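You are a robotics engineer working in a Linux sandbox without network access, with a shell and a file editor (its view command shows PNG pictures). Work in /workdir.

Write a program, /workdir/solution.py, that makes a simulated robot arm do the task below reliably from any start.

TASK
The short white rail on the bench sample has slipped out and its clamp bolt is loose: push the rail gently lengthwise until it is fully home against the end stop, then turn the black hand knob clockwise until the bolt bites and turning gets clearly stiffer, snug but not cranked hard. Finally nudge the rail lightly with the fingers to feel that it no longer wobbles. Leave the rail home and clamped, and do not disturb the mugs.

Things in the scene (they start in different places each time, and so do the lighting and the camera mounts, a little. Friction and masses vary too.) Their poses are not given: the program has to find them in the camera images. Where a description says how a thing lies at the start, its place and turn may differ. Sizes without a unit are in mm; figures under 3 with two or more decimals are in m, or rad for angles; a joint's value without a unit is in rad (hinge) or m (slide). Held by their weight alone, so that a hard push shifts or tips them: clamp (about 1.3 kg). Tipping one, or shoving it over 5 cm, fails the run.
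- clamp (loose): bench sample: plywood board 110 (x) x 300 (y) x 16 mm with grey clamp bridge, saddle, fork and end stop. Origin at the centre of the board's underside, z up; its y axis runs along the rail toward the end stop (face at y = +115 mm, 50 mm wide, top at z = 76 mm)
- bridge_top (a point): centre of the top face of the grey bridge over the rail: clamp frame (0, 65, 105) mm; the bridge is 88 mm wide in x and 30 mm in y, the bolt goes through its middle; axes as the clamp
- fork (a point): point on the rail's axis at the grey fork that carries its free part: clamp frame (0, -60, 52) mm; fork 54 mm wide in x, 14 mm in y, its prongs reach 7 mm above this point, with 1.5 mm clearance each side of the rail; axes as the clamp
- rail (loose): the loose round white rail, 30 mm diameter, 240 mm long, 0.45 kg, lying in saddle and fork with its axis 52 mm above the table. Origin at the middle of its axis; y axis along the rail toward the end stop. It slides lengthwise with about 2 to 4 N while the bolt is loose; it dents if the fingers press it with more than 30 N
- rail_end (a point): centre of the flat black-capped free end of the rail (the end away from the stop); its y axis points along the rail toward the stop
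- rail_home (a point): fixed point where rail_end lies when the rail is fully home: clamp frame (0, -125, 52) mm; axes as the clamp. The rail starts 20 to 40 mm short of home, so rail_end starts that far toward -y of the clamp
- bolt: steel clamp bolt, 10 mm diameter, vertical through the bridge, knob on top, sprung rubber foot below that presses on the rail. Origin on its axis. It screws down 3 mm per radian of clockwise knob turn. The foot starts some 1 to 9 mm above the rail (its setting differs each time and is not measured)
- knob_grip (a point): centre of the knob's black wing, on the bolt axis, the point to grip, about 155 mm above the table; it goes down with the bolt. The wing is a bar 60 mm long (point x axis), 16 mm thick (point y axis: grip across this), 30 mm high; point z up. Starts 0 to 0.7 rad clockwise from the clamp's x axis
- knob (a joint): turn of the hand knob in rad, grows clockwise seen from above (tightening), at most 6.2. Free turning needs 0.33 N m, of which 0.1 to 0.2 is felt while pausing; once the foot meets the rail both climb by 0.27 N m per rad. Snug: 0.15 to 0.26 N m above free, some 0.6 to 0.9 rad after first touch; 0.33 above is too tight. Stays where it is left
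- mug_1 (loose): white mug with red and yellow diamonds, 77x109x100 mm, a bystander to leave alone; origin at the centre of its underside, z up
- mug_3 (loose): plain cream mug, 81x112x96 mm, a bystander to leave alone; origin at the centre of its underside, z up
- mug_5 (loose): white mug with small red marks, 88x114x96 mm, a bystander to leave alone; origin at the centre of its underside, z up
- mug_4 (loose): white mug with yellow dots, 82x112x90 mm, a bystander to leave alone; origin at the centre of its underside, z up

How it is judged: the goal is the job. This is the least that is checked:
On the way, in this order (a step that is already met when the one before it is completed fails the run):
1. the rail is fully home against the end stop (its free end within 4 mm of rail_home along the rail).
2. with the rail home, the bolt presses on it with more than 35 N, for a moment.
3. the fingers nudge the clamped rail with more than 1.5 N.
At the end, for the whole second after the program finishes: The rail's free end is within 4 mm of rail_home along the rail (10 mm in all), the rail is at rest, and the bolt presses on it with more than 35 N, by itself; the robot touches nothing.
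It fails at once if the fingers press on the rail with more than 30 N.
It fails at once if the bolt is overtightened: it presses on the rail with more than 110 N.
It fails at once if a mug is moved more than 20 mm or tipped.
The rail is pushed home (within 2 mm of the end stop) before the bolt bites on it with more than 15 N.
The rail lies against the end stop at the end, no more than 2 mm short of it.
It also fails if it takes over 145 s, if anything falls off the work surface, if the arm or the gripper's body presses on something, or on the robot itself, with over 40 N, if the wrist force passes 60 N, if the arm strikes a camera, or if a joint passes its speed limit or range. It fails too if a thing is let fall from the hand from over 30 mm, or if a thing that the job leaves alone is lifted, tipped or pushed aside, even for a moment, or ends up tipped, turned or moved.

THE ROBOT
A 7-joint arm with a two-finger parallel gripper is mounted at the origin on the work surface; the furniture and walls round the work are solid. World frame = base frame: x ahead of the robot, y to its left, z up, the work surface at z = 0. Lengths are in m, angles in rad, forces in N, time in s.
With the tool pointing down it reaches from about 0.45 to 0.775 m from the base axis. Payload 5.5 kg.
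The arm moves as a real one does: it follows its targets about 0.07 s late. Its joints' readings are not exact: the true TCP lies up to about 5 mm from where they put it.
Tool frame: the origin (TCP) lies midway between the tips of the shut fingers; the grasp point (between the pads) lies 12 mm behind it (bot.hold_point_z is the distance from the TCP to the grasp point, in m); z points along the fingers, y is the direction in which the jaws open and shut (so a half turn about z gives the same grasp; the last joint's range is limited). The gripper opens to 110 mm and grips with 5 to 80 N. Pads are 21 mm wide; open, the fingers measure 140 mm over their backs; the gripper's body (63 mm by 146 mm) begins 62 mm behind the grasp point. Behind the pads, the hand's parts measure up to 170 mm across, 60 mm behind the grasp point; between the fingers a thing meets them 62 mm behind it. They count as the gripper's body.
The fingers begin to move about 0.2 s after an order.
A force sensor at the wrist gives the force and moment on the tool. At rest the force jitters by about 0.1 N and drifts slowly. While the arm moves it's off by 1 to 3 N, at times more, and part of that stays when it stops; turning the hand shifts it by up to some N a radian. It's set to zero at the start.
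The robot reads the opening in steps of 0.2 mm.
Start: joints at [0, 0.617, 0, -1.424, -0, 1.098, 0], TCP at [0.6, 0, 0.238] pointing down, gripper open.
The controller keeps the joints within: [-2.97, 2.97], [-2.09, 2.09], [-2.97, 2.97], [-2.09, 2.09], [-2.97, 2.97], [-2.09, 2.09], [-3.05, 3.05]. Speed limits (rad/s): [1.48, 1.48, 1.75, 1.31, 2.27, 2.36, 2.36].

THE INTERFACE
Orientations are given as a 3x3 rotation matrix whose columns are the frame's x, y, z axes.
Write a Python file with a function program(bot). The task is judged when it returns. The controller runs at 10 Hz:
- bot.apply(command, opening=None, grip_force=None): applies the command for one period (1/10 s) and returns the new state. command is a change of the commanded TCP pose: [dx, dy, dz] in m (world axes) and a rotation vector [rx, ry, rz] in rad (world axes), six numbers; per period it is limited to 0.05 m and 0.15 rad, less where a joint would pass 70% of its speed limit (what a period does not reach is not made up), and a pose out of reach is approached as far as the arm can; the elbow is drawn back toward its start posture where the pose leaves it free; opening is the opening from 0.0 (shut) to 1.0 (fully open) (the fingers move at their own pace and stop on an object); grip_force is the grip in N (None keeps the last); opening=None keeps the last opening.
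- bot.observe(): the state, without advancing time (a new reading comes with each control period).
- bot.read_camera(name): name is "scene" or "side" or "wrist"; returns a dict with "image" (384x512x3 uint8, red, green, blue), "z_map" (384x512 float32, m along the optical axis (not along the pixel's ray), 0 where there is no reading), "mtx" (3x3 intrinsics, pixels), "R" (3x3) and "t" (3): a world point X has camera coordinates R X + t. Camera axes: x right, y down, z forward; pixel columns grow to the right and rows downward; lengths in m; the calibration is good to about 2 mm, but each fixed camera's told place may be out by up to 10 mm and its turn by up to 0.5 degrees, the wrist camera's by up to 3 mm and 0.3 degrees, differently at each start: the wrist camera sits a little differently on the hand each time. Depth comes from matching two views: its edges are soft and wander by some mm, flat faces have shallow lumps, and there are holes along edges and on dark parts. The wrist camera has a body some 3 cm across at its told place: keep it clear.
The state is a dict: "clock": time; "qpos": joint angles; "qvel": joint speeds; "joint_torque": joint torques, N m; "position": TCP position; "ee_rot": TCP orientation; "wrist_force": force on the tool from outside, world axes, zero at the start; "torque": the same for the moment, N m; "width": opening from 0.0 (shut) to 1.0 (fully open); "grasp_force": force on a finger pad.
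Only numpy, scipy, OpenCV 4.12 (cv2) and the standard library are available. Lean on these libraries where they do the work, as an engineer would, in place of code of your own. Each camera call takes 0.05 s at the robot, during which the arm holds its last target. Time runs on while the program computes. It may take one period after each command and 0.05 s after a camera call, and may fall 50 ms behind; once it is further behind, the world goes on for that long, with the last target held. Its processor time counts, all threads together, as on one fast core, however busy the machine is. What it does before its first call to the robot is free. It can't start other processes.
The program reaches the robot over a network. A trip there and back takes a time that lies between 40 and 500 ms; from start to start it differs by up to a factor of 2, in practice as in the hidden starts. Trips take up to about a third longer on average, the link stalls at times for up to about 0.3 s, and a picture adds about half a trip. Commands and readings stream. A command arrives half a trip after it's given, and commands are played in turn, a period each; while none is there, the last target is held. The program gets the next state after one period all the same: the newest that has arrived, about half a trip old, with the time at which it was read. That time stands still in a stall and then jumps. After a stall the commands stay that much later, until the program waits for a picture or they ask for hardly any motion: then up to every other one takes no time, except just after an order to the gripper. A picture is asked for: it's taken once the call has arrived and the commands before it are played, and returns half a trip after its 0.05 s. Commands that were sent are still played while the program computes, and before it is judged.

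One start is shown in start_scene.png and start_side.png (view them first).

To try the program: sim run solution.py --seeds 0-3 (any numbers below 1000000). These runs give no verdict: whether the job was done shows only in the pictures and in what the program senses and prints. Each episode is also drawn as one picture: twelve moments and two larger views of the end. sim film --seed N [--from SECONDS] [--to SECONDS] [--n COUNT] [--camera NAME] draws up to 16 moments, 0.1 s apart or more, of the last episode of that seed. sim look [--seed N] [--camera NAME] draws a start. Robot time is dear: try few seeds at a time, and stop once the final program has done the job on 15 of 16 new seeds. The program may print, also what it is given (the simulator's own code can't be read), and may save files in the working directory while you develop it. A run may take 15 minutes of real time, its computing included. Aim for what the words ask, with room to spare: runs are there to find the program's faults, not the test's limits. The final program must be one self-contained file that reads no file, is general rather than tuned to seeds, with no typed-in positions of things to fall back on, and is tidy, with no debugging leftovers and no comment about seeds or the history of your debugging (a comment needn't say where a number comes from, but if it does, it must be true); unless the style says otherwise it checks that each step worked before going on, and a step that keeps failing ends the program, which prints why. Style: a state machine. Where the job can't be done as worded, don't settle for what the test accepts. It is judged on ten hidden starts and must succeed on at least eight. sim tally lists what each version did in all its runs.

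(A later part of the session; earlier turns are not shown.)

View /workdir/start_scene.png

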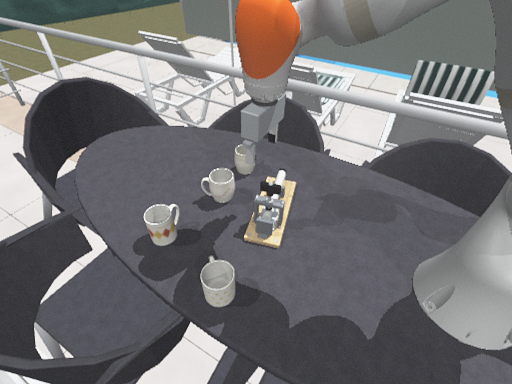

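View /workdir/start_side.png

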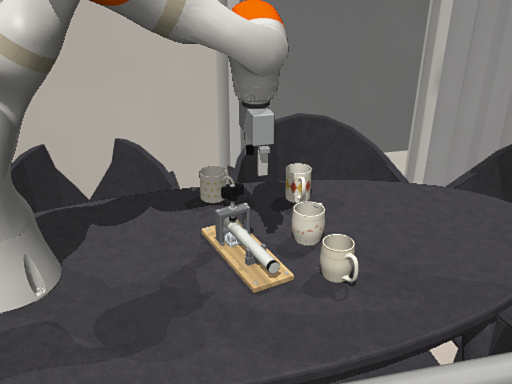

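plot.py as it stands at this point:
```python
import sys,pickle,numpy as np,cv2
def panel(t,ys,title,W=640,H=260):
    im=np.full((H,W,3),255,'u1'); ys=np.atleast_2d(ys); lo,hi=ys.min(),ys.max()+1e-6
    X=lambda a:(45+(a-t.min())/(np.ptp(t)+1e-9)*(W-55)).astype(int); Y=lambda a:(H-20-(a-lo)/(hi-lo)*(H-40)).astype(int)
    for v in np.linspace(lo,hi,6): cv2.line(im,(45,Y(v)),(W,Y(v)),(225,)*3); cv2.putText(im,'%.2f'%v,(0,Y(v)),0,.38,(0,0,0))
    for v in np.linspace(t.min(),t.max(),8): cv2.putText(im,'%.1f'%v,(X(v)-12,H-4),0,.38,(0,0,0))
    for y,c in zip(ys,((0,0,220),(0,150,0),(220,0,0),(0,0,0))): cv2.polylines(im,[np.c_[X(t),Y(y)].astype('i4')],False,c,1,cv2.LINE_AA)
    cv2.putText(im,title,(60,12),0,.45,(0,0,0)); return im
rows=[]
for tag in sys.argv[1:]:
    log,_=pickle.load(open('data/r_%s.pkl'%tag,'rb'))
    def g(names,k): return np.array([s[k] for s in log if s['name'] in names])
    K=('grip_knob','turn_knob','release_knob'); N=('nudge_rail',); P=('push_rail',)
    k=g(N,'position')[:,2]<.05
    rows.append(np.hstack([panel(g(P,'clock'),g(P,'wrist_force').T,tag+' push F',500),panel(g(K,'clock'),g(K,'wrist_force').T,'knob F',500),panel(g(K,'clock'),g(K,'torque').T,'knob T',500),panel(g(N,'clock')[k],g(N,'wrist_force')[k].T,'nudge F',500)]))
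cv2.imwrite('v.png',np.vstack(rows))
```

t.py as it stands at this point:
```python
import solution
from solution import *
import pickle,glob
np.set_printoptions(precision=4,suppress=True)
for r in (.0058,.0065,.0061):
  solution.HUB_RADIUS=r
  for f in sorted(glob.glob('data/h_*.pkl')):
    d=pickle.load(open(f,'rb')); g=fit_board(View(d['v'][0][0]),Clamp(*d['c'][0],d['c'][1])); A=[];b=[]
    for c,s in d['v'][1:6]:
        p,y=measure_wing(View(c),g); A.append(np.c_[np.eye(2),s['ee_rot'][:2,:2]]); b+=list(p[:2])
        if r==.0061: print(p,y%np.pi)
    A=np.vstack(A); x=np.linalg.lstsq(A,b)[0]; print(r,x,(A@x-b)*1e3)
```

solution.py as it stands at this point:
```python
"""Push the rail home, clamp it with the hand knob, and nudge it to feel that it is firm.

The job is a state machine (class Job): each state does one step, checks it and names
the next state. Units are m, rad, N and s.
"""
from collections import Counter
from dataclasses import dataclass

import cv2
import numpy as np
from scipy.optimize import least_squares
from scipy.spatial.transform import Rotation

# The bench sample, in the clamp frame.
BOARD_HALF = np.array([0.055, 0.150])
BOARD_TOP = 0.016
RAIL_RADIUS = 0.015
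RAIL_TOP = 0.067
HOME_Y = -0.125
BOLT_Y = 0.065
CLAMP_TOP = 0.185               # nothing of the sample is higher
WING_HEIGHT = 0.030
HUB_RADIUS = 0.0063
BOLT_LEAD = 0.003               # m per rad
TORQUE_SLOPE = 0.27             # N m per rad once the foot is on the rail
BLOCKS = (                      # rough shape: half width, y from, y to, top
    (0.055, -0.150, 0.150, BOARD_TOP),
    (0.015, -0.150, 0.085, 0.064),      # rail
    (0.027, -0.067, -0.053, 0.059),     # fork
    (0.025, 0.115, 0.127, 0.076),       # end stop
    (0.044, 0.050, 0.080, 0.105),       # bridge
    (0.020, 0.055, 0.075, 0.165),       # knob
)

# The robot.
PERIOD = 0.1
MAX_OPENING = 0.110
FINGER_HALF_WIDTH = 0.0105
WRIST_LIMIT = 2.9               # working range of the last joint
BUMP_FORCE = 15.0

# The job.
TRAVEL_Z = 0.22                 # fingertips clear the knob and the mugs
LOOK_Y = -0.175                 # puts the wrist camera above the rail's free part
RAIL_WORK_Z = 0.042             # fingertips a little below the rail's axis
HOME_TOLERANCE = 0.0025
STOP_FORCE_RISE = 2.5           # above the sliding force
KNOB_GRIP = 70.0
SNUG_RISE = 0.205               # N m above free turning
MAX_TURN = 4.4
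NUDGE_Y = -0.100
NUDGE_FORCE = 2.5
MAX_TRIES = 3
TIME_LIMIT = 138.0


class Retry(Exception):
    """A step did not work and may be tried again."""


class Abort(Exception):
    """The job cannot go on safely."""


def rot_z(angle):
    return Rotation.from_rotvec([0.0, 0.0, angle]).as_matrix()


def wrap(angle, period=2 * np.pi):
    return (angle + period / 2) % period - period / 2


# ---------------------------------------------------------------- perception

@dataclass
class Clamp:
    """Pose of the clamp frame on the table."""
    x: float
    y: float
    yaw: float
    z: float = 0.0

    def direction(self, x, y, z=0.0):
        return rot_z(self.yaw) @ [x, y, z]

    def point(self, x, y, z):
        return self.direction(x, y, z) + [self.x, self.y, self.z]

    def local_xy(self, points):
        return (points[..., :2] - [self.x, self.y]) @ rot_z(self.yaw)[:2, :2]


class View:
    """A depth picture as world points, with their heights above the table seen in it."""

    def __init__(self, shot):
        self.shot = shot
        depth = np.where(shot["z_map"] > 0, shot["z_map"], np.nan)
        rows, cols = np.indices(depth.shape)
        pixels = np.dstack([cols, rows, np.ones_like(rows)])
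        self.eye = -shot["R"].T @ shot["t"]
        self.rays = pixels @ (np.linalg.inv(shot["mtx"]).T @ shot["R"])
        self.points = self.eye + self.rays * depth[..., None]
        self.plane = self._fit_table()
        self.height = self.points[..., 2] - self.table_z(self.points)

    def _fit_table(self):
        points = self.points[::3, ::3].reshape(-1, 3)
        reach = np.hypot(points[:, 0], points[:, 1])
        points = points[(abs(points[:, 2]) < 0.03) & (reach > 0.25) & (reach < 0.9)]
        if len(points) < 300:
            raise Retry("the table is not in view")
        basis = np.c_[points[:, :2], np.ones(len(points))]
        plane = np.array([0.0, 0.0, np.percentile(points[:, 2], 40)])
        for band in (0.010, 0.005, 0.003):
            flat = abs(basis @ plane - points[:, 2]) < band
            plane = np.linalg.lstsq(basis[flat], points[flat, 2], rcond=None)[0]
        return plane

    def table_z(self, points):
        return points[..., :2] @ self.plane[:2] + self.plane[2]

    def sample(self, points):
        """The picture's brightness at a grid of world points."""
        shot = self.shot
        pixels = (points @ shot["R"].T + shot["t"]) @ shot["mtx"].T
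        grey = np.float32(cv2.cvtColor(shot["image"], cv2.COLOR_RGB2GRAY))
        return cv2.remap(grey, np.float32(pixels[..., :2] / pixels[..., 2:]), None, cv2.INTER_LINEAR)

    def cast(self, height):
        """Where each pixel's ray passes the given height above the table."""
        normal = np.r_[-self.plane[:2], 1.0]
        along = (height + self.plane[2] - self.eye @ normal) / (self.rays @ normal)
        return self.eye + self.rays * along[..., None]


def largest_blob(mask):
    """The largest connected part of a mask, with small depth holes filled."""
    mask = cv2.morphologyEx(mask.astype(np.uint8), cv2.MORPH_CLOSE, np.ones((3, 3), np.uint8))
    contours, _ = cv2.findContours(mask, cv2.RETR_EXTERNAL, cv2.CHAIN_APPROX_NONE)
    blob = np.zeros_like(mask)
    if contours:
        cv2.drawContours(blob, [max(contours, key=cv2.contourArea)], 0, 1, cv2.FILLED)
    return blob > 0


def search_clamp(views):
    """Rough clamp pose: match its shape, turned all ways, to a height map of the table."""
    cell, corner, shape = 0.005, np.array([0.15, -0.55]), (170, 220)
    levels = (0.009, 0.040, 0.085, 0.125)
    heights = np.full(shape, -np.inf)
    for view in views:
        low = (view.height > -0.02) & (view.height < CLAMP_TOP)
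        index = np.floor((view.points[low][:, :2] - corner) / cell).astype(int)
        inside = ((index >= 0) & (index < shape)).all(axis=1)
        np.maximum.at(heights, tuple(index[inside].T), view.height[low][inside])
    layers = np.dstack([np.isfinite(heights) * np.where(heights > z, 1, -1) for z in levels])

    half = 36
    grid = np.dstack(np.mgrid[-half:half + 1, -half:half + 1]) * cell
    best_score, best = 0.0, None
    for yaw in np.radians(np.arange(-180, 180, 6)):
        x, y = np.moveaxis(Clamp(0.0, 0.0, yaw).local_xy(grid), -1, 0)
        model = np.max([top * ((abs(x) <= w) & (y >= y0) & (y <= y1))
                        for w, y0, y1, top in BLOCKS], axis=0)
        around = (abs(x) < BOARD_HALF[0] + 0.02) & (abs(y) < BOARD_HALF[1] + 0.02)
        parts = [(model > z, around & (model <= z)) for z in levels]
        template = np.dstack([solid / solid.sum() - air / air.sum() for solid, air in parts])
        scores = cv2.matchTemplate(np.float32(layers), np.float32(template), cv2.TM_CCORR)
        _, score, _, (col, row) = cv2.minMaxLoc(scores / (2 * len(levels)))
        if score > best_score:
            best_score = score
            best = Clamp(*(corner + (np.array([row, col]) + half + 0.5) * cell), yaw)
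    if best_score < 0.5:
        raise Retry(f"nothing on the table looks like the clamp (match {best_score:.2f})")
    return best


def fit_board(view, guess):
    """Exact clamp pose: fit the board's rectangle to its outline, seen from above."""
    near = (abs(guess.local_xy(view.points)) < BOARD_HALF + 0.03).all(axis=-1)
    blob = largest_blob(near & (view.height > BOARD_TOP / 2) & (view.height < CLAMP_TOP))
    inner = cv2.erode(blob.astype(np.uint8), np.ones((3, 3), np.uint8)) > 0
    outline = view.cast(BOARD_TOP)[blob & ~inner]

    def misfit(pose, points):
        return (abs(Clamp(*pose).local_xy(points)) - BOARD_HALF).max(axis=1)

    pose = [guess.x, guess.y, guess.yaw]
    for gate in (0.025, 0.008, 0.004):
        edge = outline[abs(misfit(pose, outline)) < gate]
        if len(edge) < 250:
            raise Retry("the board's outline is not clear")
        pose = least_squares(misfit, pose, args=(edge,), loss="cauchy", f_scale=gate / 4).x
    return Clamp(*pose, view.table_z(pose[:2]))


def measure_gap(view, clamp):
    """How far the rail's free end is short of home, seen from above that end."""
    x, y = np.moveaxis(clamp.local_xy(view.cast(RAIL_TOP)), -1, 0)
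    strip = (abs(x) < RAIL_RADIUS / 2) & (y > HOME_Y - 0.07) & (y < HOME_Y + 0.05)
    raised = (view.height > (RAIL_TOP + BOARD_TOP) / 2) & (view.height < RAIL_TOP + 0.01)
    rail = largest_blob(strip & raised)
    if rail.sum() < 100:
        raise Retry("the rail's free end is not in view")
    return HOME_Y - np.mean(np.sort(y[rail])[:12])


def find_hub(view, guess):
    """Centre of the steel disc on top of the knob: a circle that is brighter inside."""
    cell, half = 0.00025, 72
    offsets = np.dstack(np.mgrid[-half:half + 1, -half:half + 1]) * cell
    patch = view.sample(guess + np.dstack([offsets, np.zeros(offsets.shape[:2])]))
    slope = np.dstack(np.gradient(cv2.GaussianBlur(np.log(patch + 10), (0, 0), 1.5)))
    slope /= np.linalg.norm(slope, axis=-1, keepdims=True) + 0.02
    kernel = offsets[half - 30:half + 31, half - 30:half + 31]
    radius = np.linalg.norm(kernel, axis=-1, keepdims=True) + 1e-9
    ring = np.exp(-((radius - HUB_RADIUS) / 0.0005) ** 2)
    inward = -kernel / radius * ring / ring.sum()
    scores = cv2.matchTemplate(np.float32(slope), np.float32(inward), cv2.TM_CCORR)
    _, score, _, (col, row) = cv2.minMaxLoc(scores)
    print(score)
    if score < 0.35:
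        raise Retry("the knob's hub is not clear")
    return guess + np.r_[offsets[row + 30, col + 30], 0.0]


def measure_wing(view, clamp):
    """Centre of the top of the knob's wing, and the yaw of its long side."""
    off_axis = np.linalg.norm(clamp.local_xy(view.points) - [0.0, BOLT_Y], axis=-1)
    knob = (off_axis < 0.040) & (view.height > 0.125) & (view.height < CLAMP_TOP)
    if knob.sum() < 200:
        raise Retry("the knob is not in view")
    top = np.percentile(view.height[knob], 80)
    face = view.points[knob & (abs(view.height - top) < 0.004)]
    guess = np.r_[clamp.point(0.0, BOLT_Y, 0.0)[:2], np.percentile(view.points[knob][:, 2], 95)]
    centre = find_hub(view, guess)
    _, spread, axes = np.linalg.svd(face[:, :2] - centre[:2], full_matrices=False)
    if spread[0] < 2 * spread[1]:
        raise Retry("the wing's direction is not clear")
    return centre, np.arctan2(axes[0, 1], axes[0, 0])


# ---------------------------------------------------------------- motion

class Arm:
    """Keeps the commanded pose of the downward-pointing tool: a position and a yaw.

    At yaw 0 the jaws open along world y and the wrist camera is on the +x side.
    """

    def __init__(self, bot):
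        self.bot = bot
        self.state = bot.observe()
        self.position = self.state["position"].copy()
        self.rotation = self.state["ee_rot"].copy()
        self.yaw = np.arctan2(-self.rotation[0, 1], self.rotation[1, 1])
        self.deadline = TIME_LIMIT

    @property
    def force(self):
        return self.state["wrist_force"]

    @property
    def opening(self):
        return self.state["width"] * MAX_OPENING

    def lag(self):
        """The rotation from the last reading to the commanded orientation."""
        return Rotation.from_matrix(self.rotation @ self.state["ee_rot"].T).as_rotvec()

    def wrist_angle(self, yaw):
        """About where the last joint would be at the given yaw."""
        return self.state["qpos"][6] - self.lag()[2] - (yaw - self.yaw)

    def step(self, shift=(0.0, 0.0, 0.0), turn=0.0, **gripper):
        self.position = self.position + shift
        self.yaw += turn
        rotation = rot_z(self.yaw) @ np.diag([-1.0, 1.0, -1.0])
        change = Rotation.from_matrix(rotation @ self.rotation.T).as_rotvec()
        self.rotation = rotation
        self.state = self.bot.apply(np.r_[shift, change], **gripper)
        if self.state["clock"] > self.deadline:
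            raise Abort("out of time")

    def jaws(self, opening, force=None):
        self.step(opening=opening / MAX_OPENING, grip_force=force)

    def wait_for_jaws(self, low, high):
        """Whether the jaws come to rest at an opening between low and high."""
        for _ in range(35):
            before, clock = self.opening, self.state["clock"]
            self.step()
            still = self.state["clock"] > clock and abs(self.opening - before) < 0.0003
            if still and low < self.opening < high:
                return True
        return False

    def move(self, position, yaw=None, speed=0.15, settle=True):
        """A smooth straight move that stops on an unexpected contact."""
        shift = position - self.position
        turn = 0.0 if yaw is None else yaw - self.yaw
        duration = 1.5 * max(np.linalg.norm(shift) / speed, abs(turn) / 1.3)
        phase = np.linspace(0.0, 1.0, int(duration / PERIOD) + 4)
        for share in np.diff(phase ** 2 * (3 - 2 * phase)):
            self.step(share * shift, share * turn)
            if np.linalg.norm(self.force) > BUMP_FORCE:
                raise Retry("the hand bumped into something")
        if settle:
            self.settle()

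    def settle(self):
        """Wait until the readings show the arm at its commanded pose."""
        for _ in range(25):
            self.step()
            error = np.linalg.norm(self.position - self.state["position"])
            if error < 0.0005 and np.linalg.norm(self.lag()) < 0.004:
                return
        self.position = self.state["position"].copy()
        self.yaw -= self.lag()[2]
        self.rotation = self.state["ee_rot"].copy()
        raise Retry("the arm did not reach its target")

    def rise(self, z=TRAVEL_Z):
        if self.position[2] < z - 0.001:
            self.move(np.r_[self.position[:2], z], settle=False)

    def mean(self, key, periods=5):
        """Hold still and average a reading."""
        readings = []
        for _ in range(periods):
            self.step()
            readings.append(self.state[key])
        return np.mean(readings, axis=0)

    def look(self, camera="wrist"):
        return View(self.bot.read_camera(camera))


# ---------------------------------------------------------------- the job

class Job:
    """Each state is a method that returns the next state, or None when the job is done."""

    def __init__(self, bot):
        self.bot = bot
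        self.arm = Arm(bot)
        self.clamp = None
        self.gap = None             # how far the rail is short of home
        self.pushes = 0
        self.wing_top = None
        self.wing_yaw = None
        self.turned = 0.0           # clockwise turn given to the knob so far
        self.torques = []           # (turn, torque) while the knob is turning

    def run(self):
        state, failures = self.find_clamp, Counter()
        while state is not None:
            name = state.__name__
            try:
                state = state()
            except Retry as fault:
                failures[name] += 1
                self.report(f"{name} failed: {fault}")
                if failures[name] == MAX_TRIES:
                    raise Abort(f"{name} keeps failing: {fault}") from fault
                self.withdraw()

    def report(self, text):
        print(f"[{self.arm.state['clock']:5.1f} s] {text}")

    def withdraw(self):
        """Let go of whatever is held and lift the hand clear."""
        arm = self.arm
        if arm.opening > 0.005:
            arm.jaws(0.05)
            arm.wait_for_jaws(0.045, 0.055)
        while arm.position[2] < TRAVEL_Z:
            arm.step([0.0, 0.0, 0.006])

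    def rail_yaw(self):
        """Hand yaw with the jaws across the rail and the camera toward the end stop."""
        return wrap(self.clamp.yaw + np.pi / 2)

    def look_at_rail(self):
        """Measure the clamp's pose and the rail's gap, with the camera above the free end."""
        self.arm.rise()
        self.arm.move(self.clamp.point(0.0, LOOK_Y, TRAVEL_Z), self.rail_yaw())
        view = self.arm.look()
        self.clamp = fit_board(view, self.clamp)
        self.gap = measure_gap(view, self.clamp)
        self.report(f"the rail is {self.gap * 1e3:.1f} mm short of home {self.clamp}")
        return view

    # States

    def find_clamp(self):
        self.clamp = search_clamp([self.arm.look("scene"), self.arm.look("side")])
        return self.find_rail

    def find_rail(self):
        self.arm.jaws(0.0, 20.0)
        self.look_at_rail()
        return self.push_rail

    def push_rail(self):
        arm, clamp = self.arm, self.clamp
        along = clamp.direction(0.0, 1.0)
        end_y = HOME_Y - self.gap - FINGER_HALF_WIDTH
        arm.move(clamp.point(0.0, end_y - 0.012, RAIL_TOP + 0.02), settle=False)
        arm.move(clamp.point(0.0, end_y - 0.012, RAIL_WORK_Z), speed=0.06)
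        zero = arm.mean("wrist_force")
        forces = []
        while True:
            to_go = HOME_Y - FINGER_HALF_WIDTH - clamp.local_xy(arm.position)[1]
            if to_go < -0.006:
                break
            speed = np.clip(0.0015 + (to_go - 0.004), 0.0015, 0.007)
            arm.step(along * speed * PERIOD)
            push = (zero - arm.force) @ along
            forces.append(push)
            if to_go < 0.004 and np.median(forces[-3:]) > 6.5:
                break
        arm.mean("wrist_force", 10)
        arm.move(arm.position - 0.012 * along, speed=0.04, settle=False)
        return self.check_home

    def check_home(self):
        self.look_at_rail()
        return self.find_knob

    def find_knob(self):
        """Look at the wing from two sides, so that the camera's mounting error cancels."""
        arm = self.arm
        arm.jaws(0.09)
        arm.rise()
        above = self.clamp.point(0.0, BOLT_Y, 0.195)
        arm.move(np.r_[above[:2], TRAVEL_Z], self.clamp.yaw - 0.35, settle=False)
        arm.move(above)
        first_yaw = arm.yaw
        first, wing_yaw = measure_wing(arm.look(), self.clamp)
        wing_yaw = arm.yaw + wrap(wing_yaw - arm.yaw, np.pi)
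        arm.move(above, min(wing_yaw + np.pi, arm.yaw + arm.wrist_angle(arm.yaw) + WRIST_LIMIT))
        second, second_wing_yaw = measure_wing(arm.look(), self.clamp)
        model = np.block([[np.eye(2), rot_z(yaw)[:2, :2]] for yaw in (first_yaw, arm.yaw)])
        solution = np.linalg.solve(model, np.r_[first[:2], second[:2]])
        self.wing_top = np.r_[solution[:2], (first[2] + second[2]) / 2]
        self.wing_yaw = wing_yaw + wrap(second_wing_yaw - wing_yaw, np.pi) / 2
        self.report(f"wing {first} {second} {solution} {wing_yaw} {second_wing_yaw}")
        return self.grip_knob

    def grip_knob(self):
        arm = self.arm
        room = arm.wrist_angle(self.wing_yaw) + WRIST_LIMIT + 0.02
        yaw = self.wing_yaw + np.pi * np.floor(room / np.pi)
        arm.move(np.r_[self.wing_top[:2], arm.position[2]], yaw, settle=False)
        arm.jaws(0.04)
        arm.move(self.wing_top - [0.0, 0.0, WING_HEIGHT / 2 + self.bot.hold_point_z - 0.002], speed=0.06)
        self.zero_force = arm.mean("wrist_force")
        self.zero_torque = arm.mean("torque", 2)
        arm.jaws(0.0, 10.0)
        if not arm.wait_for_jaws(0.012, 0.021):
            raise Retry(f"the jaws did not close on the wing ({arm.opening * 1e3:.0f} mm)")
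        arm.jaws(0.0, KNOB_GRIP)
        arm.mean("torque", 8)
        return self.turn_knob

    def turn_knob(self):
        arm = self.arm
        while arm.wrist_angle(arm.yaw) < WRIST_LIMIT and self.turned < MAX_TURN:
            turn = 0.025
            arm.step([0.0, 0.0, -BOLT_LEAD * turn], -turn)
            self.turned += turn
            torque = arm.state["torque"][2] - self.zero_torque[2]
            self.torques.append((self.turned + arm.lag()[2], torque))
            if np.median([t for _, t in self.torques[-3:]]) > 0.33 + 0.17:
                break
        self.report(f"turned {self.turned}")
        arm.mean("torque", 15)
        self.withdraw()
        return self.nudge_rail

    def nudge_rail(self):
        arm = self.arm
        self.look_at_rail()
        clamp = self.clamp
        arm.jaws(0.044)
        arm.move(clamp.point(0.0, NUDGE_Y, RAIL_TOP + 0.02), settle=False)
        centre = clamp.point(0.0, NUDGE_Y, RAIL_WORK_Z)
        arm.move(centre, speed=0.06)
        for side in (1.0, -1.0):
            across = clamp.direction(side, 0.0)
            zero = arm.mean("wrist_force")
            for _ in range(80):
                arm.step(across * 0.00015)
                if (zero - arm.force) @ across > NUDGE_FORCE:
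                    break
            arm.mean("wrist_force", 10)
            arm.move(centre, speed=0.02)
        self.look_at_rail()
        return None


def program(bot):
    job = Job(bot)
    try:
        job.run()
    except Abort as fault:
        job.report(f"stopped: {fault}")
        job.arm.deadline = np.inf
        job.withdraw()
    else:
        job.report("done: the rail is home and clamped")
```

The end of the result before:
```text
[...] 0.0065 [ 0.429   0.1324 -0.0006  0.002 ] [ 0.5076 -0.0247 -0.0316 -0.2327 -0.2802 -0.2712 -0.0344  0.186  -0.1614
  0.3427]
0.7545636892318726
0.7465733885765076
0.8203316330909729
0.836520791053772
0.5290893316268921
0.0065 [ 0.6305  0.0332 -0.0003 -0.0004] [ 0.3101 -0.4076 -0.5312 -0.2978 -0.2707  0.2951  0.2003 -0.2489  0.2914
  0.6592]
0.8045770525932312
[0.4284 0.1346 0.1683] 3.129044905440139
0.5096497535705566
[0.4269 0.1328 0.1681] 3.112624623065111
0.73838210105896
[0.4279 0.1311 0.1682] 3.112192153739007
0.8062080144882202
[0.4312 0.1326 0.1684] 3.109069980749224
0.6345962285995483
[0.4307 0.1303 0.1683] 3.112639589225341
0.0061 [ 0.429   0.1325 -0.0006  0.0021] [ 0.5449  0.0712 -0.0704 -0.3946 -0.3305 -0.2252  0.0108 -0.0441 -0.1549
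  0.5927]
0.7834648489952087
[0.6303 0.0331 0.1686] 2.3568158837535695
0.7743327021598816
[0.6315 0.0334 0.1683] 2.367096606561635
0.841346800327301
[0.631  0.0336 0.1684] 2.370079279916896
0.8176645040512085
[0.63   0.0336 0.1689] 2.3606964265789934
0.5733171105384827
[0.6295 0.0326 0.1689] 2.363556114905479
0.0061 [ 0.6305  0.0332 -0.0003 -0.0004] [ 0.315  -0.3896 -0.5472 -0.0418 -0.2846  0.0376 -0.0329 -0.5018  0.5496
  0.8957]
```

```bash
cd /workdir; sed -i 's/HUB_RADIUS = 0.0063/HUB_RADIUS = 0.006/' solution.py; cat solution.py wrap.txt > dev.py; time sim run dev.py --seeds 0-2 | sed 's/np.float64//g' | tee out.txt; python plot.py $(grep -oP 'tag \K\d+' out.txt)
```

View /workdir/v.png

```text
seed 0: ran (81.47 s, 0.32 s of it while the program computed)
  peaks (forces smoothed over 0.04 s; joint_speed as a share of its limit): {'wrist_N': 10.12, 'joint_speed': 0.52}
  printed:
    [  4.3 s] the rail is 21.5 mm short of home Clamp(x=(0.6050549165716281), y=(-0.026222256323800725), yaw=(-0.39114233480950433), z=(-0.001691856906302885))
    [ 25.5 s] the rail is -0.0 mm short of home Clamp(x=(0.6084122542468953), y=(-0.020511390757608945), yaw=(-0.3979267674425909), z=(-0.0015429683407677556))
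    0.8202208280563354
    0.8529579639434814
    [ 35.6 s] wing [0.63335027 0.03865992 0.16885433] [0.63410027 0.03990992 0.16831794] [ 6.33713883e-01  3.92917556e-02  1.63157463e-04 -7.10497006e-04] -0.7843622706178088 -0.7755149166174213
    [ 48.0 s] turned 1.7249999999999979
    [ 55.1 s] the rail is 0.1 mm short of home Clamp(x=(0.608559425320967), y=(-0.01967699416805411), yaw=(-0.40157332973427307), z=(-0.0015379983243858824))
    [ 79.3 s] the rail is -0.4 mm short of home Clamp(x=(0.6086134281218332), y=(-0.01994180540041311), yaw=(-0.4014090987380015), z=(-0.001512241908608858))
    [ 79.3 s] done: the rail is home and clamped
    tag 529584
seed 1: ran (97.28 s, 0.45 s of it while the program computed)
  peaks (forces smoothed over 0.04 s; joint_speed as a share of its limit): {'wrist_N': 24.3, 'joint_speed': 0.57}
  printed:
    [  5.0 s] the rail is 31.9 mm short of home Clamp(x=(0.4490938886420472), y=(0.07257284007235879), yaw=(0.35275677015650325), z=(-0.0018615328141959701))
    [ 28.1 s] the rail is 1.5 mm short of home Clamp(x=(0.44688885387638533), y=(0.08011577419525578), yaw=(0.3492829867706051), z=(-0.001751286456139533))
    0.825416088104248
    0.7988824844360352
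    [ 38.5 s] wing [0.42739428 0.14194097 0.16856706] [0.42664428 0.13769097 0.16827076] [4.27052035e-01 1.39810186e-01 3.40719603e-04 2.13102470e-03] -0.03154046617850199 -0.03250250414701343
    [ 59.9 s] turned 3.8249999999999904
    [ 68.1 s] the rail is -0.4 mm short of home Clamp(x=(0.4468896279131173), y=(0.07991451988860535), yaw=(0.34838388707805595), z=(-0.0018290626908196651))
    [ 94.8 s] the rail is 0.8 mm short of home Clamp(x=(0.4457476016291699), y=(0.07960671276159731), yaw=(0.3342519541639929), z=(-0.0017234576604279255))
    [ 94.8 s] done: the rail is home and clamped
    tag 568671
seed 2: ran (88.04 s, 0.47 s of it while the program computed)
  peaks (forces smoothed over 0.04 s; joint_speed as a share of its limit): {'wrist_N': 9.55, 'joint_speed': 0.52}
  printed:
    [  4.2 s] the rail is 24.5 mm short of home Clamp(x=(0.5695517858951343), y=(0.05406474708915918), yaw=(-0.3250338388860398), z=(-0.001430769310135728))
    [ 26.2 s] the rail is -0.2 mm short of home Clamp(x=(0.5710469390497458), y=(0.06002026652824359), yaw=(-0.31802384548540025), z=(-0.0012894496653963572))
    0.8753584623336792
    0.8522447347640991
    [ 37.0 s] wing [0.5916218  0.12151085 0.16889688] [0.5926218  0.12201085 0.16831952] [ 5.92139197e-01  1.21726052e-01 -2.72883243e-04 -4.89437165e-04] -0.5290386807090265 -0.532996147291226
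    [ 53.1 s] turned 2.499999999999995
    [ 60.7 s] the rail is -0.6 mm short of home Clamp(x=(0.5701191012899556), y=(0.06149799478598223), yaw=(-0.3444280802528788), z=(-0.0013729168664317693))
    [ 85.6 s] the rail is -0.0 mm short of home Clamp(x=(0.5698117146550848), y=(0.061529946993044746), yaw=(-0.33923434047094125), z=(-0.001325148353432862))
    [ 85.6 s] done: the rail is home and clamped
    tag 530242
seed 0 drawn, picture: /workdir/pics/film_12_0.png
seed 1 drawn, picture: /workdir/pics/film_12_1.png
seed 2 drawn, picture: /workdir/pics/film_12_2.png
3 run

real	1m23.275s
user	0m0.039s
sys	0m0.012s
```

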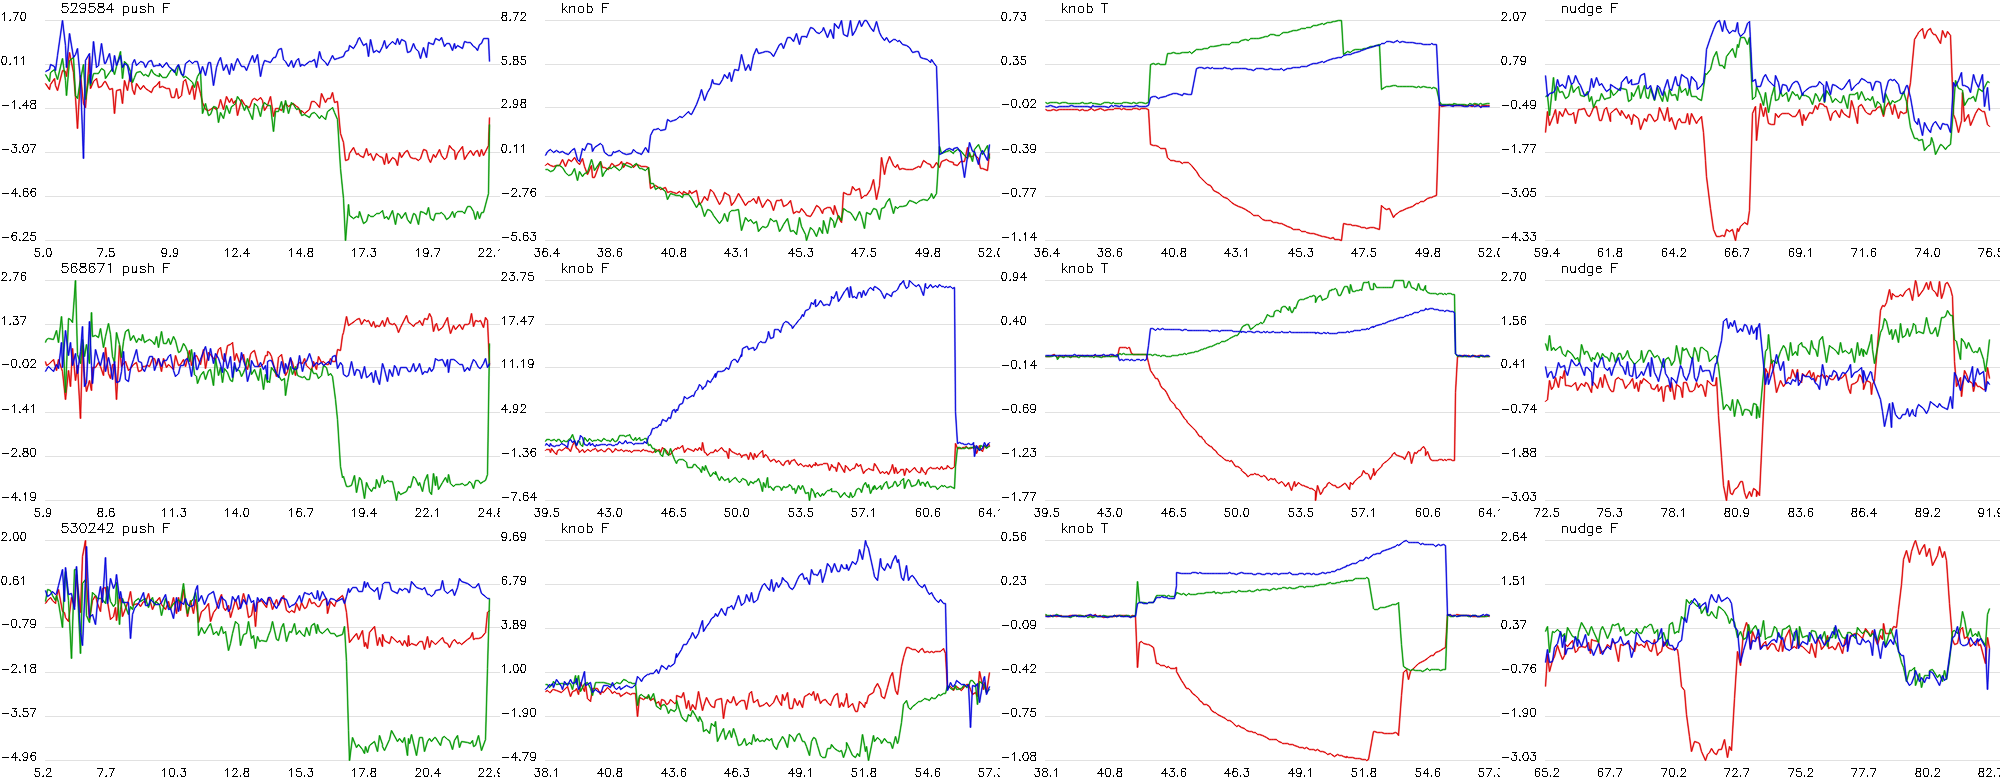

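```bash
cd /workdir; cat > t.py <<'E'
from solution import *
import pickle,glob
np.set_printoptions(precision=3,suppress=True,linewidth=200)
for tag in ('529584','568671','530242'):
    log,sh=pickle.load(open('data/r_%s.pkl'%tag,'rb')); p0=log[0]['position']
    print(tag)
    T=[s for s in log if s['name']=='turn_knob']
    for s in T[:-20:8]:
        print('%.1f'%s['clock'],s['qpos'][[0,2,6]],(s['position']-T[0]['position'])*1e3,s['wrist_force'],s['torque'],'%.1f %.1f'%(s['width']*110,s['grasp_force']), '%.3f'%(s['torque'][2]+.003*s['wrist_force'][2]))
    g=fit_board(View(sh[2][2]),search_clamp([View(sh[0][2]),View(sh[1][2])])); gap=measure_gap(View(sh[2][2]),g)
    P=[s for s in log if s['name']=='push_rail' and s['position'][2]<.043]
    y=np.array([g.local_xy(s['position'])[1] for s in P]); f=np.array([-s['wrist_force']@g.direction(0,1) for s in P]); f-=f[5:10].mean()
    yy=(y+FINGER_HALF_WIDTH-HOME_Y)*1e3
    print('gap',gap); 
    for lo,hi in((-gap*1e3-5,-gap*1e3+4),(-4,2)):
        k=np.where((yy>lo)&(yy<hi))[0][:40]; print(' '.join('%.1f:%.1f'%(a,b) for a,b in zip(yy[k],f[k])))
    N=[s for s in log if s['name']=='nudge_rail' and s['position'][2]<.043]
    g=fit_board(View(sh[-2][2]),g)
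    x=np.array([g.local_xy(s['position'])[0] for s in N]); f=np.array([-s['wrist_force']@g.direction(1,0) for s in N]); f-=f[5:10].mean()
    k=abs(x)>.0055; print('nudge',N[10]['width']*110,' '.join('%.1f:%.1f'%(a*1e3,b) for a,b in zip(x[k],f[k])))
E
python t.py
```

```bash
cd /workdir; sim film --seed 1 --from 12 --to 90 --n 12 --camera side
```

```text
529584
41.2 [ 0.034  0.046 -2.274] [0. 0. 0.] [-2.677 -2.863  2.357] [-0.487  0.45   0.087] 15.6 70.0 0.094
42.0 [ 0.053  0.014 -2.2  ] [ 0.022 -0.037 -0.229] [-2.821 -4.1    3.498] [-0.642  0.481  0.316] 15.6 70.0 0.326
42.8 [ 0.081 -0.031 -2.019] [ 0.053 -0.095 -0.796] [-2.635 -4.413  4.936] [-0.789  0.518  0.313] 15.6 70.0 0.328
43.6 [ 0.1   -0.063 -1.839] [ 0.072 -0.137 -1.352] [-3.103 -4.292  5.404] [-0.906  0.565  0.31 ] 15.6 70.0 0.326
44.4 [ 0.114 -0.086 -1.658] [ 0.083 -0.17  -1.907] [-3.73  -4.433  6.36 ] [-0.993  0.601  0.304] 15.6 70.0 0.323
45.2 [ 0.125 -0.103 -1.466] [ 0.09  -0.194 -2.489] [-3.741 -5.251  7.847] [-1.052  0.639  0.322] 15.6 70.0 0.345
46.0 [ 0.133 -0.116 -1.274] [ 0.093 -0.204 -3.071] [-3.501 -4.811  7.837] [-1.102  0.688  0.362] 15.6 70.0 0.386
46.8 [ 0.138 -0.125 -1.087] [ 0.094 -0.216 -3.628] [-4.492 -4.324  8.674] [-1.139  0.726  0.411] 15.6 70.0 0.437
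47.6 [ 0.143 -0.132 -0.889] [ 0.183 -0.168 -4.208] [-2.732 -4.868  8.723] [-1.033  0.488  0.476] 15.6 70.0 0.502
48.4 [ 0.146 -0.137 -0.696] [ 0.296 -0.105 -4.771] [-0.705 -3.186  7.599] [-0.878  0.162  0.543] 15.6 70.1 0.566
49.2 [ 0.128 -0.108 -0.637] [ 0.27  -0.098 -4.936] [-1.041 -3.036  6.939] [-0.86   0.158  0.534] 15.6 70.1 0.554
50.0 [ 0.111 -0.08  -0.62 ] [ 0.244 -0.068 -4.97 ] [-0.887 -2.572  6.16 ] [-0.78   0.146  0.526] 15.6 70.1 0.544
gap 0.021482191816394297
-26.1:0.3 -25.2:0.2 -24.7:0.6 -23.9:-0.0 -23.2:-0.0 -22.6:1.5 -22.0:1.3 -21.2:1.7 -20.5:1.6 -19.8:1.4 -19.1:1.4 -18.5:1.9 -17.8:1.5
-3.9:1.2 -3.8:1.2 -3.7:1.5 -3.5:1.4 -3.4:1.6 -3.3:1.7 -3.2:1.7 -2.9:1.7 -2.8:1.5 -2.6:1.5 -2.5:1.6 -2.3:1.7 -2.2:1.5 -2.0:1.7 -1.8:1.4 -1.7:1.3 -1.5:1.2 -1.4:1.5 -1.3:1.7 -1.2:3.8 -1.2:4.9 -1.1:6.5 -1.0:5.3 -0.9:5.6 -0.7:5.6 -0.5:5.7 -0.4:5.7 -0.3:5.5 -0.1:6.0 0.1:5.8 0.2:5.6 0.3:5.7 0.5:5.8 0.6:5.6 0.8:5.6 1.0:5.5 1.1:5.9 1.2:5.7 1.4:5.9 1.5:5.5
nudge 44.054751131221714 5.6:0.4 5.7:0.1 5.8:0.2 5.9:0.2 6.2:0.3 6.3:-0.0 6.4:0.4 6.5:-0.0 6.8:0.2 6.9:0.1 7.1:-0.0 7.2:0.6 7.2:1.5 7.2:1.9 7.4:2.8 7.4:3.5 7.6:3.8 7.8:3.6 8.1:3.6 8.1:3.6 8.1:3.5 8.1:3.6 8.1:3.6 8.1:3.8 8.1:3.6 8.1:3.7 8.1:3.6 8.1:3.5 8.1:3.5 8.1:3.2 7.9:-0.1 7.2:-0.2 6.6:0.8 -5.5:-0.1 -5.6:-0.4 -5.8:0.0 -5.9:-0.1 -6.1:0.0 -6.3:-0.1 -6.3:-0.5 -6.4:-1.2 -6.6:-2.5 -6.7:-2.6 -6.8:-2.7 -7.0:-2.8 -7.1:-2.7 -7.3:-2.8 -7.3:-2.9 -7.3:-2.7 -7.3:-2.7 -7.3:-2.8 -7.3:-2.5 -7.3:-2.8 -7.3:-2.7 -7.3:-2.8 -7.3:-2.7 -7.2:-0.1 -6.8:0.3 -5.8:0.5
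568671
44.7 [ 0.184  0.161 -2.694] [0. 0. 0.] [-0.541  1.228  0.476] [ 0.022  0.023 -0.045] 15.6 70.0 -0.044
45.5 [ 0.2    0.142 -2.628] [ 0.021 -0.031 -0.201] [-0.697 -0.349  2.539] [-0.248  0.016  0.33 ] 15.6 70.0 0.338
46.3 [ 0.248  0.083 -2.485] [ 0.053 -0.081 -0.707] [-1.105 -1.348  4.199] [-0.495 -0.004  0.329] 15.6 70.0 0.341
47.1 [ 0.292  0.029 -2.323] [ 0.083 -0.128 -1.261] [ 0.147 -1.919  6.169] [-0.727  0.018  0.32 ] 15.6 70.0 0.338
47.9 [ 0.335 -0.023 -2.147] [ 0.101 -0.169 -1.857] [-0.509 -2.972  8.078] [-0.946  0.06   0.319] 15.6 70.0 0.344
48.7 [ 0.37  -0.066 -1.976] [ 0.115 -0.2   -2.425] [-0.872 -4.128  9.456] [-1.114  0.125  0.315] 15.6 70.0 0.343
49.5 [ 0.406 -0.11  -1.806] [ 0.126 -0.225 -2.992] [-0.682 -4.689 11.229] [-1.283  0.194  0.315] 15.6 70.0 0.349
50.3 [ 0.434 -0.144 -1.628] [ 0.107 -0.25  -3.572] [-1.374 -4.904 13.066] [-1.394  0.337  0.302] 15.6 70.0 0.341
51.1 [ 0.454 -0.169 -1.456] [ 0.126 -0.255 -4.118] [-1.05  -5.04  13.755] [-1.442  0.361  0.296] 15.6 70.0 0.337
51.8 [ 0.474 -0.193 -1.285] [ 0.101 -0.262 -4.668] [-1.79  -5.823 16.404] [-1.534  0.506  0.296] 15.6 70.0 0.346
52.7 [ 0.502 -0.228 -1.091] [ 0.101 -0.273 -5.296] [-2.725 -5.656 17.52 ] [-1.565  0.61   0.289] 15.6 70.0 0.341
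53.5 [ 0.517 -0.247 -0.898] [ 0.102 -0.269 -5.9  ] [-2.699 -5.537 18.026] [-1.56   0.684  0.291] 15.6 70.0 0.345
54.3 [ 0.556 -0.295 -0.73 ] [ 0.126 -0.27  -6.467] [-2.614 -6.439 20.188] [-1.637  0.743  0.288] 15.6 70.0 0.349
55.1 [ 0.557 -0.296 -0.529] [ 0.132 -0.252 -7.068] [-2.425 -6.291 20.313] [-1.56   0.722  0.291] 15.6 70.0 0.352
55.8 [ 0.574 -0.317 -0.377] [ 0.162 -0.288 -7.551] [-2.751 -7.262 21.122] [-1.603  0.75   0.288] 15.6 70.0 0.351
56.7 [ 0.581 -0.326 -0.153] [ 0.149 -0.237 -8.239] [-2.47  -6.167 21.117] [-1.514  0.814  0.321] 15.6 70.0 0.385
57.5 [ 0.589 -0.335  0.026] [ 0.157 -0.211 -8.786] [-3.22  -6.695 22.704] [-1.512  0.823  0.349] 15.6 70.0 0.417
58.3 [ 0.569 -0.311  0.239] [ 0.139 -0.185 -9.387] [-3.882 -5.291 21.134] [-1.314  0.846  0.403] 15.6 70.1 0.466
59.1 [ 0.577 -0.32   0.451] [  0.135  -0.15  -10.022] [-3.486 -5.269 23.296] [-1.233  0.938  0.472] 15.6 70.1 0.542
59.9 [ 0.58  -0.324  0.643] [  0.175  -0.143 -10.6  ] [-3.056 -5.568 23.007] [-1.182  0.833  0.539] 15.6 70.1 0.608
60.6 [ 0.573 -0.316  0.82 ] [  0.207  -0.179 -11.107] [-3.307 -5.062 22.562] [-1.176  0.787  0.579] 15.6 70.1 0.647
61.5 [ 0.573 -0.316  0.821] [  0.202  -0.163 -11.112] [-3.224 -5.663 22.849] [-1.277  0.761  0.558] 15.6 70.1 0.626
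gap 0.03186038667631555
-36.7:0.2 -36.1:0.2 -35.4:0.5 -34.9:0.8 -34.2:0.3 -33.3:1.1 -32.8:1.2 -32.4:1.4 -31.7:1.1 -30.7:1.1 -30.0:1.2 -29.3:1.1 -28.6:1.0 -27.9:1.4
-3.9:1.2 -3.8:0.8 -3.6:1.1 -3.5:1.0 -3.3:1.3 -3.1:1.1 -3.0:0.8 -2.8:0.9 -2.7:1.1 -2.6:1.1 -2.4:1.2 -2.3:1.8 -2.3:2.6 -2.2:4.0 -2.0:4.4 -1.9:4.4 -1.8:4.9 -1.6:4.8 -1.5:4.8 -1.3:4.5 -1.2:5.1 -1.0:4.6 -0.9:4.6 -0.7:5.2 -0.6:4.7 -0.4:4.9 -0.3:5.0 -0.1:4.9 0.0:4.9 0.1:4.6 0.2:4.8 0.4:4.5 0.6:4.7 0.7:4.7 0.9:4.7 1.0:4.7 1.2:5.0 1.3:5.2 1.4:5.0 1.4:4.9
nudge 44.054751131221714 5.6:0.2 5.8:0.1 5.9:0.3 6.0:0.1 6.1:0.5 6.4:0.0 6.7:0.3 6.8:0.4 6.9:0.0 7.0:-0.0 7.2:0.3 7.4:0.3 7.5:0.1 7.6:0.0 7.8:0.2 7.9:0.0 8.0:0.0 8.2:0.3 8.3:-0.0 8.5:0.1 8.7:0.1 8.8:0.1 8.9:-0.1 9.0:0.9 9.1:2.2 9.2:3.0 9.3:3.4 9.4:2.9 9.6:3.2 9.7:3.2 9.9:3.2 10.1:3.0 10.1:2.9 10.1:3.0 10.1:3.2 10.1:3.4 10.1:3.2 10.1:3.4 10.1:3.1 10.1:3.1 10.1:3.4 10.1:3.2 10.1:3.4 9.3:-0.3 8.2:-0.3 7.5:-0.3 6.5:-0.5 -5.6:-2.2 -5.8:-2.4 -5.9:-2.2 -6.1:-2.3 -6.2:-2.5 -6.4:-2.4 -6.5:-2.2 -6.6:-2.4 -6.8:-2.7 -6.8:-2.6 -6.9:-2.3 -7.3:-2.4 -7.4:-2.7 -7.6:-2.5 -7.7:-2.6 -7.7:-2.4 -7.7:-2.4 -7.7:-2.2 -7.7:-2.7 -7.7:-2.3 -7.7:-2.5 -7.7:-2.7 -7.7:-2.8 -7.7:-2.6 -7.7:-2.4 -7.6:-0.6 -7.1:0.0
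530242
43.1 [ 0.171  0.048 -2.379] [0. 0. 0.] [-0.807 -1.197  1.42 ] [-0.377  0.146  0.139] 15.6 69.9 0.143
44.0 [ 0.188  0.023 -2.34 ] [ 0.022 -0.022 -0.127] [-0.699 -1.963  2.467] [-0.487  0.153  0.315] 15.6 69.9 0.322
44.8 [ 0.219 -0.024 -2.17 ] [ 0.067 -0.065 -0.669] [-0.64  -1.963  3.764] [-0.632  0.162  0.317] 15.6 69.9 0.328
45.5 [ 0.24  -0.057 -2.002] [ 0.094 -0.101 -1.2  ] [-0.782 -3.57   4.624] [-0.74   0.17   0.315] 15.6 69.9 0.329
46.4 [ 0.258 -0.085 -1.81 ] [ 0.12  -0.122 -1.791] [-1.189 -3.294  5.635] [-0.826  0.173  0.309] 15.6 69.9 0.326
47.2 [ 0.271 -0.104 -1.618] [ 0.135 -0.143 -2.381] [-0.917 -3.567  5.615] [-0.873  0.184  0.307] 15.6 69.9 0.324
48.0 [ 0.28  -0.118 -1.428] [ 0.148 -0.158 -2.961] [-1.006 -3.811  6.263] [-0.925  0.199  0.311] 15.6 69.9 0.330
48.8 [ 0.287 -0.129 -1.234] [ 0.158 -0.169 -3.545] [-1.379 -3.299  6.455] [-0.965  0.198  0.308] 15.6 69.9 0.327
49.6 [ 0.292 -0.137 -1.033] [ 0.164 -0.18  -4.155] [-0.527 -3.581  7.727] [-0.999  0.213  0.309] 15.6 69.9 0.332
50.4 [ 0.296 -0.143 -0.835] [ 0.169 -0.186 -4.75 ] [-1.204 -4.022  7.87 ] [-1.029  0.243  0.322] 15.6 69.9 0.346
51.1 [ 0.299 -0.147 -0.66 ] [ 0.172 -0.188 -5.273] [-0.422 -3.62   8.057] [-1.053  0.254  0.37 ] 15.6 69.9 0.394
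52.0 [ 0.301 -0.15  -0.454] [ 0.175 -0.193 -5.884] [-0.995 -4.244  9.686] [-1.071  0.279  0.43 ] 15.6 69.9 0.459
52.8 [ 0.302 -0.152 -0.257] [ 0.254 -0.117 -6.459] [-0.72  -3.367  7.669] [-0.876  0.062  0.484] 15.6 70.0 0.507
53.6 [ 0.304 -0.154 -0.046] [ 0.416  0.039 -7.044] [ 1.951 -1.112  7.007] [-0.422 -0.378  0.549] 15.6 70.0 0.570
54.4 [ 0.283 -0.122  0.018] [ 0.411  0.078 -7.204] [ 2.537 -0.868  6.553] [-0.339 -0.415  0.536] 15.6 70.0 0.556
55.2 [ 0.262 -0.091  0.037] [ 0.379  0.11  -7.24 ] [ 2.344 -0.561  5.794] [-0.258 -0.408  0.521] 15.6 70.0 0.538
gap 0.02445289994803579
-29.0:0.5 -28.2:0.0 -27.5:0.1 -26.8:-0.3 -26.3:0.2 -26.0:1.3 -25.3:0.9 -24.6:1.1 -23.3:0.8 -22.7:0.9 -22.0:1.1 -21.1:1.0
-3.9:1.0 -3.7:1.0 -3.6:1.0 -3.4:1.2 -3.3:0.9 -3.1:1.0 -3.0:0.8 -2.8:0.7 -2.7:1.0 -2.6:0.8 -2.6:1.0 -2.5:1.0 -2.2:0.8 -2.1:0.9 -2.0:1.0 -1.7:1.0 -1.6:1.1 -1.6:1.1 -1.3:1.0 -1.2:0.8 -1.0:1.9 -1.0:4.2 -0.9:5.2 -0.8:4.5 -0.5:4.7 -0.5:4.7 -0.3:4.8 -0.1:5.0 -0.1:4.8 0.0:5.0 0.2:4.6 0.5:4.5 0.6:5.0 0.7:4.4 0.8:4.8 0.8:4.7 1.0:4.9 1.3:4.6 1.4:4.3 1.4:4.3
nudge 44.054751131221714 5.5:-0.0 5.7:0.0 5.8:0.2 5.9:1.1 6.0:1.1 6.1:1.9 6.2:2.4 6.3:2.8 6.4:2.5 6.6:2.5 6.7:2.6 6.8:2.7 7.1:2.9 7.2:2.7 7.3:2.7 7.3:2.6 7.3:2.7 7.3:2.7 7.3:2.7 7.3:2.7 7.3:2.4 7.3:2.8 7.3:2.5 7.3:2.6 7.2:1.3 6.8:0.0 5.5:0.4 -5.7:-0.2 -5.8:-0.3 -5.9:-0.2 -6.0:-0.6 -6.1:-0.5 -6.4:-0.3 -6.6:-0.6 -6.7:-0.6 -6.8:-1.1 -6.9:-1.8 -7.0:-2.5 -7.1:-2.8 -7.3:-2.4 -7.4:-2.7 -7.6:-2.9 -7.6:-3.1 -7.9:-2.6 -8.0:-2.9 -8.0:-2.9 -8.0:-2.6 -8.0:-2.8 -8.0:-2.8 -8.0:-2.3 -8.0:-2.6 -8.0:-2.8 -8.0:-2.6 -8.0:-2.7 -8.0:-2.5 -7.9:-1.3 -7.6:-0.2 -6.7:-0.1
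```

```text
picture: /workdir/pics/part_0_1.png
```

View /workdir/pics/part_0_1.png

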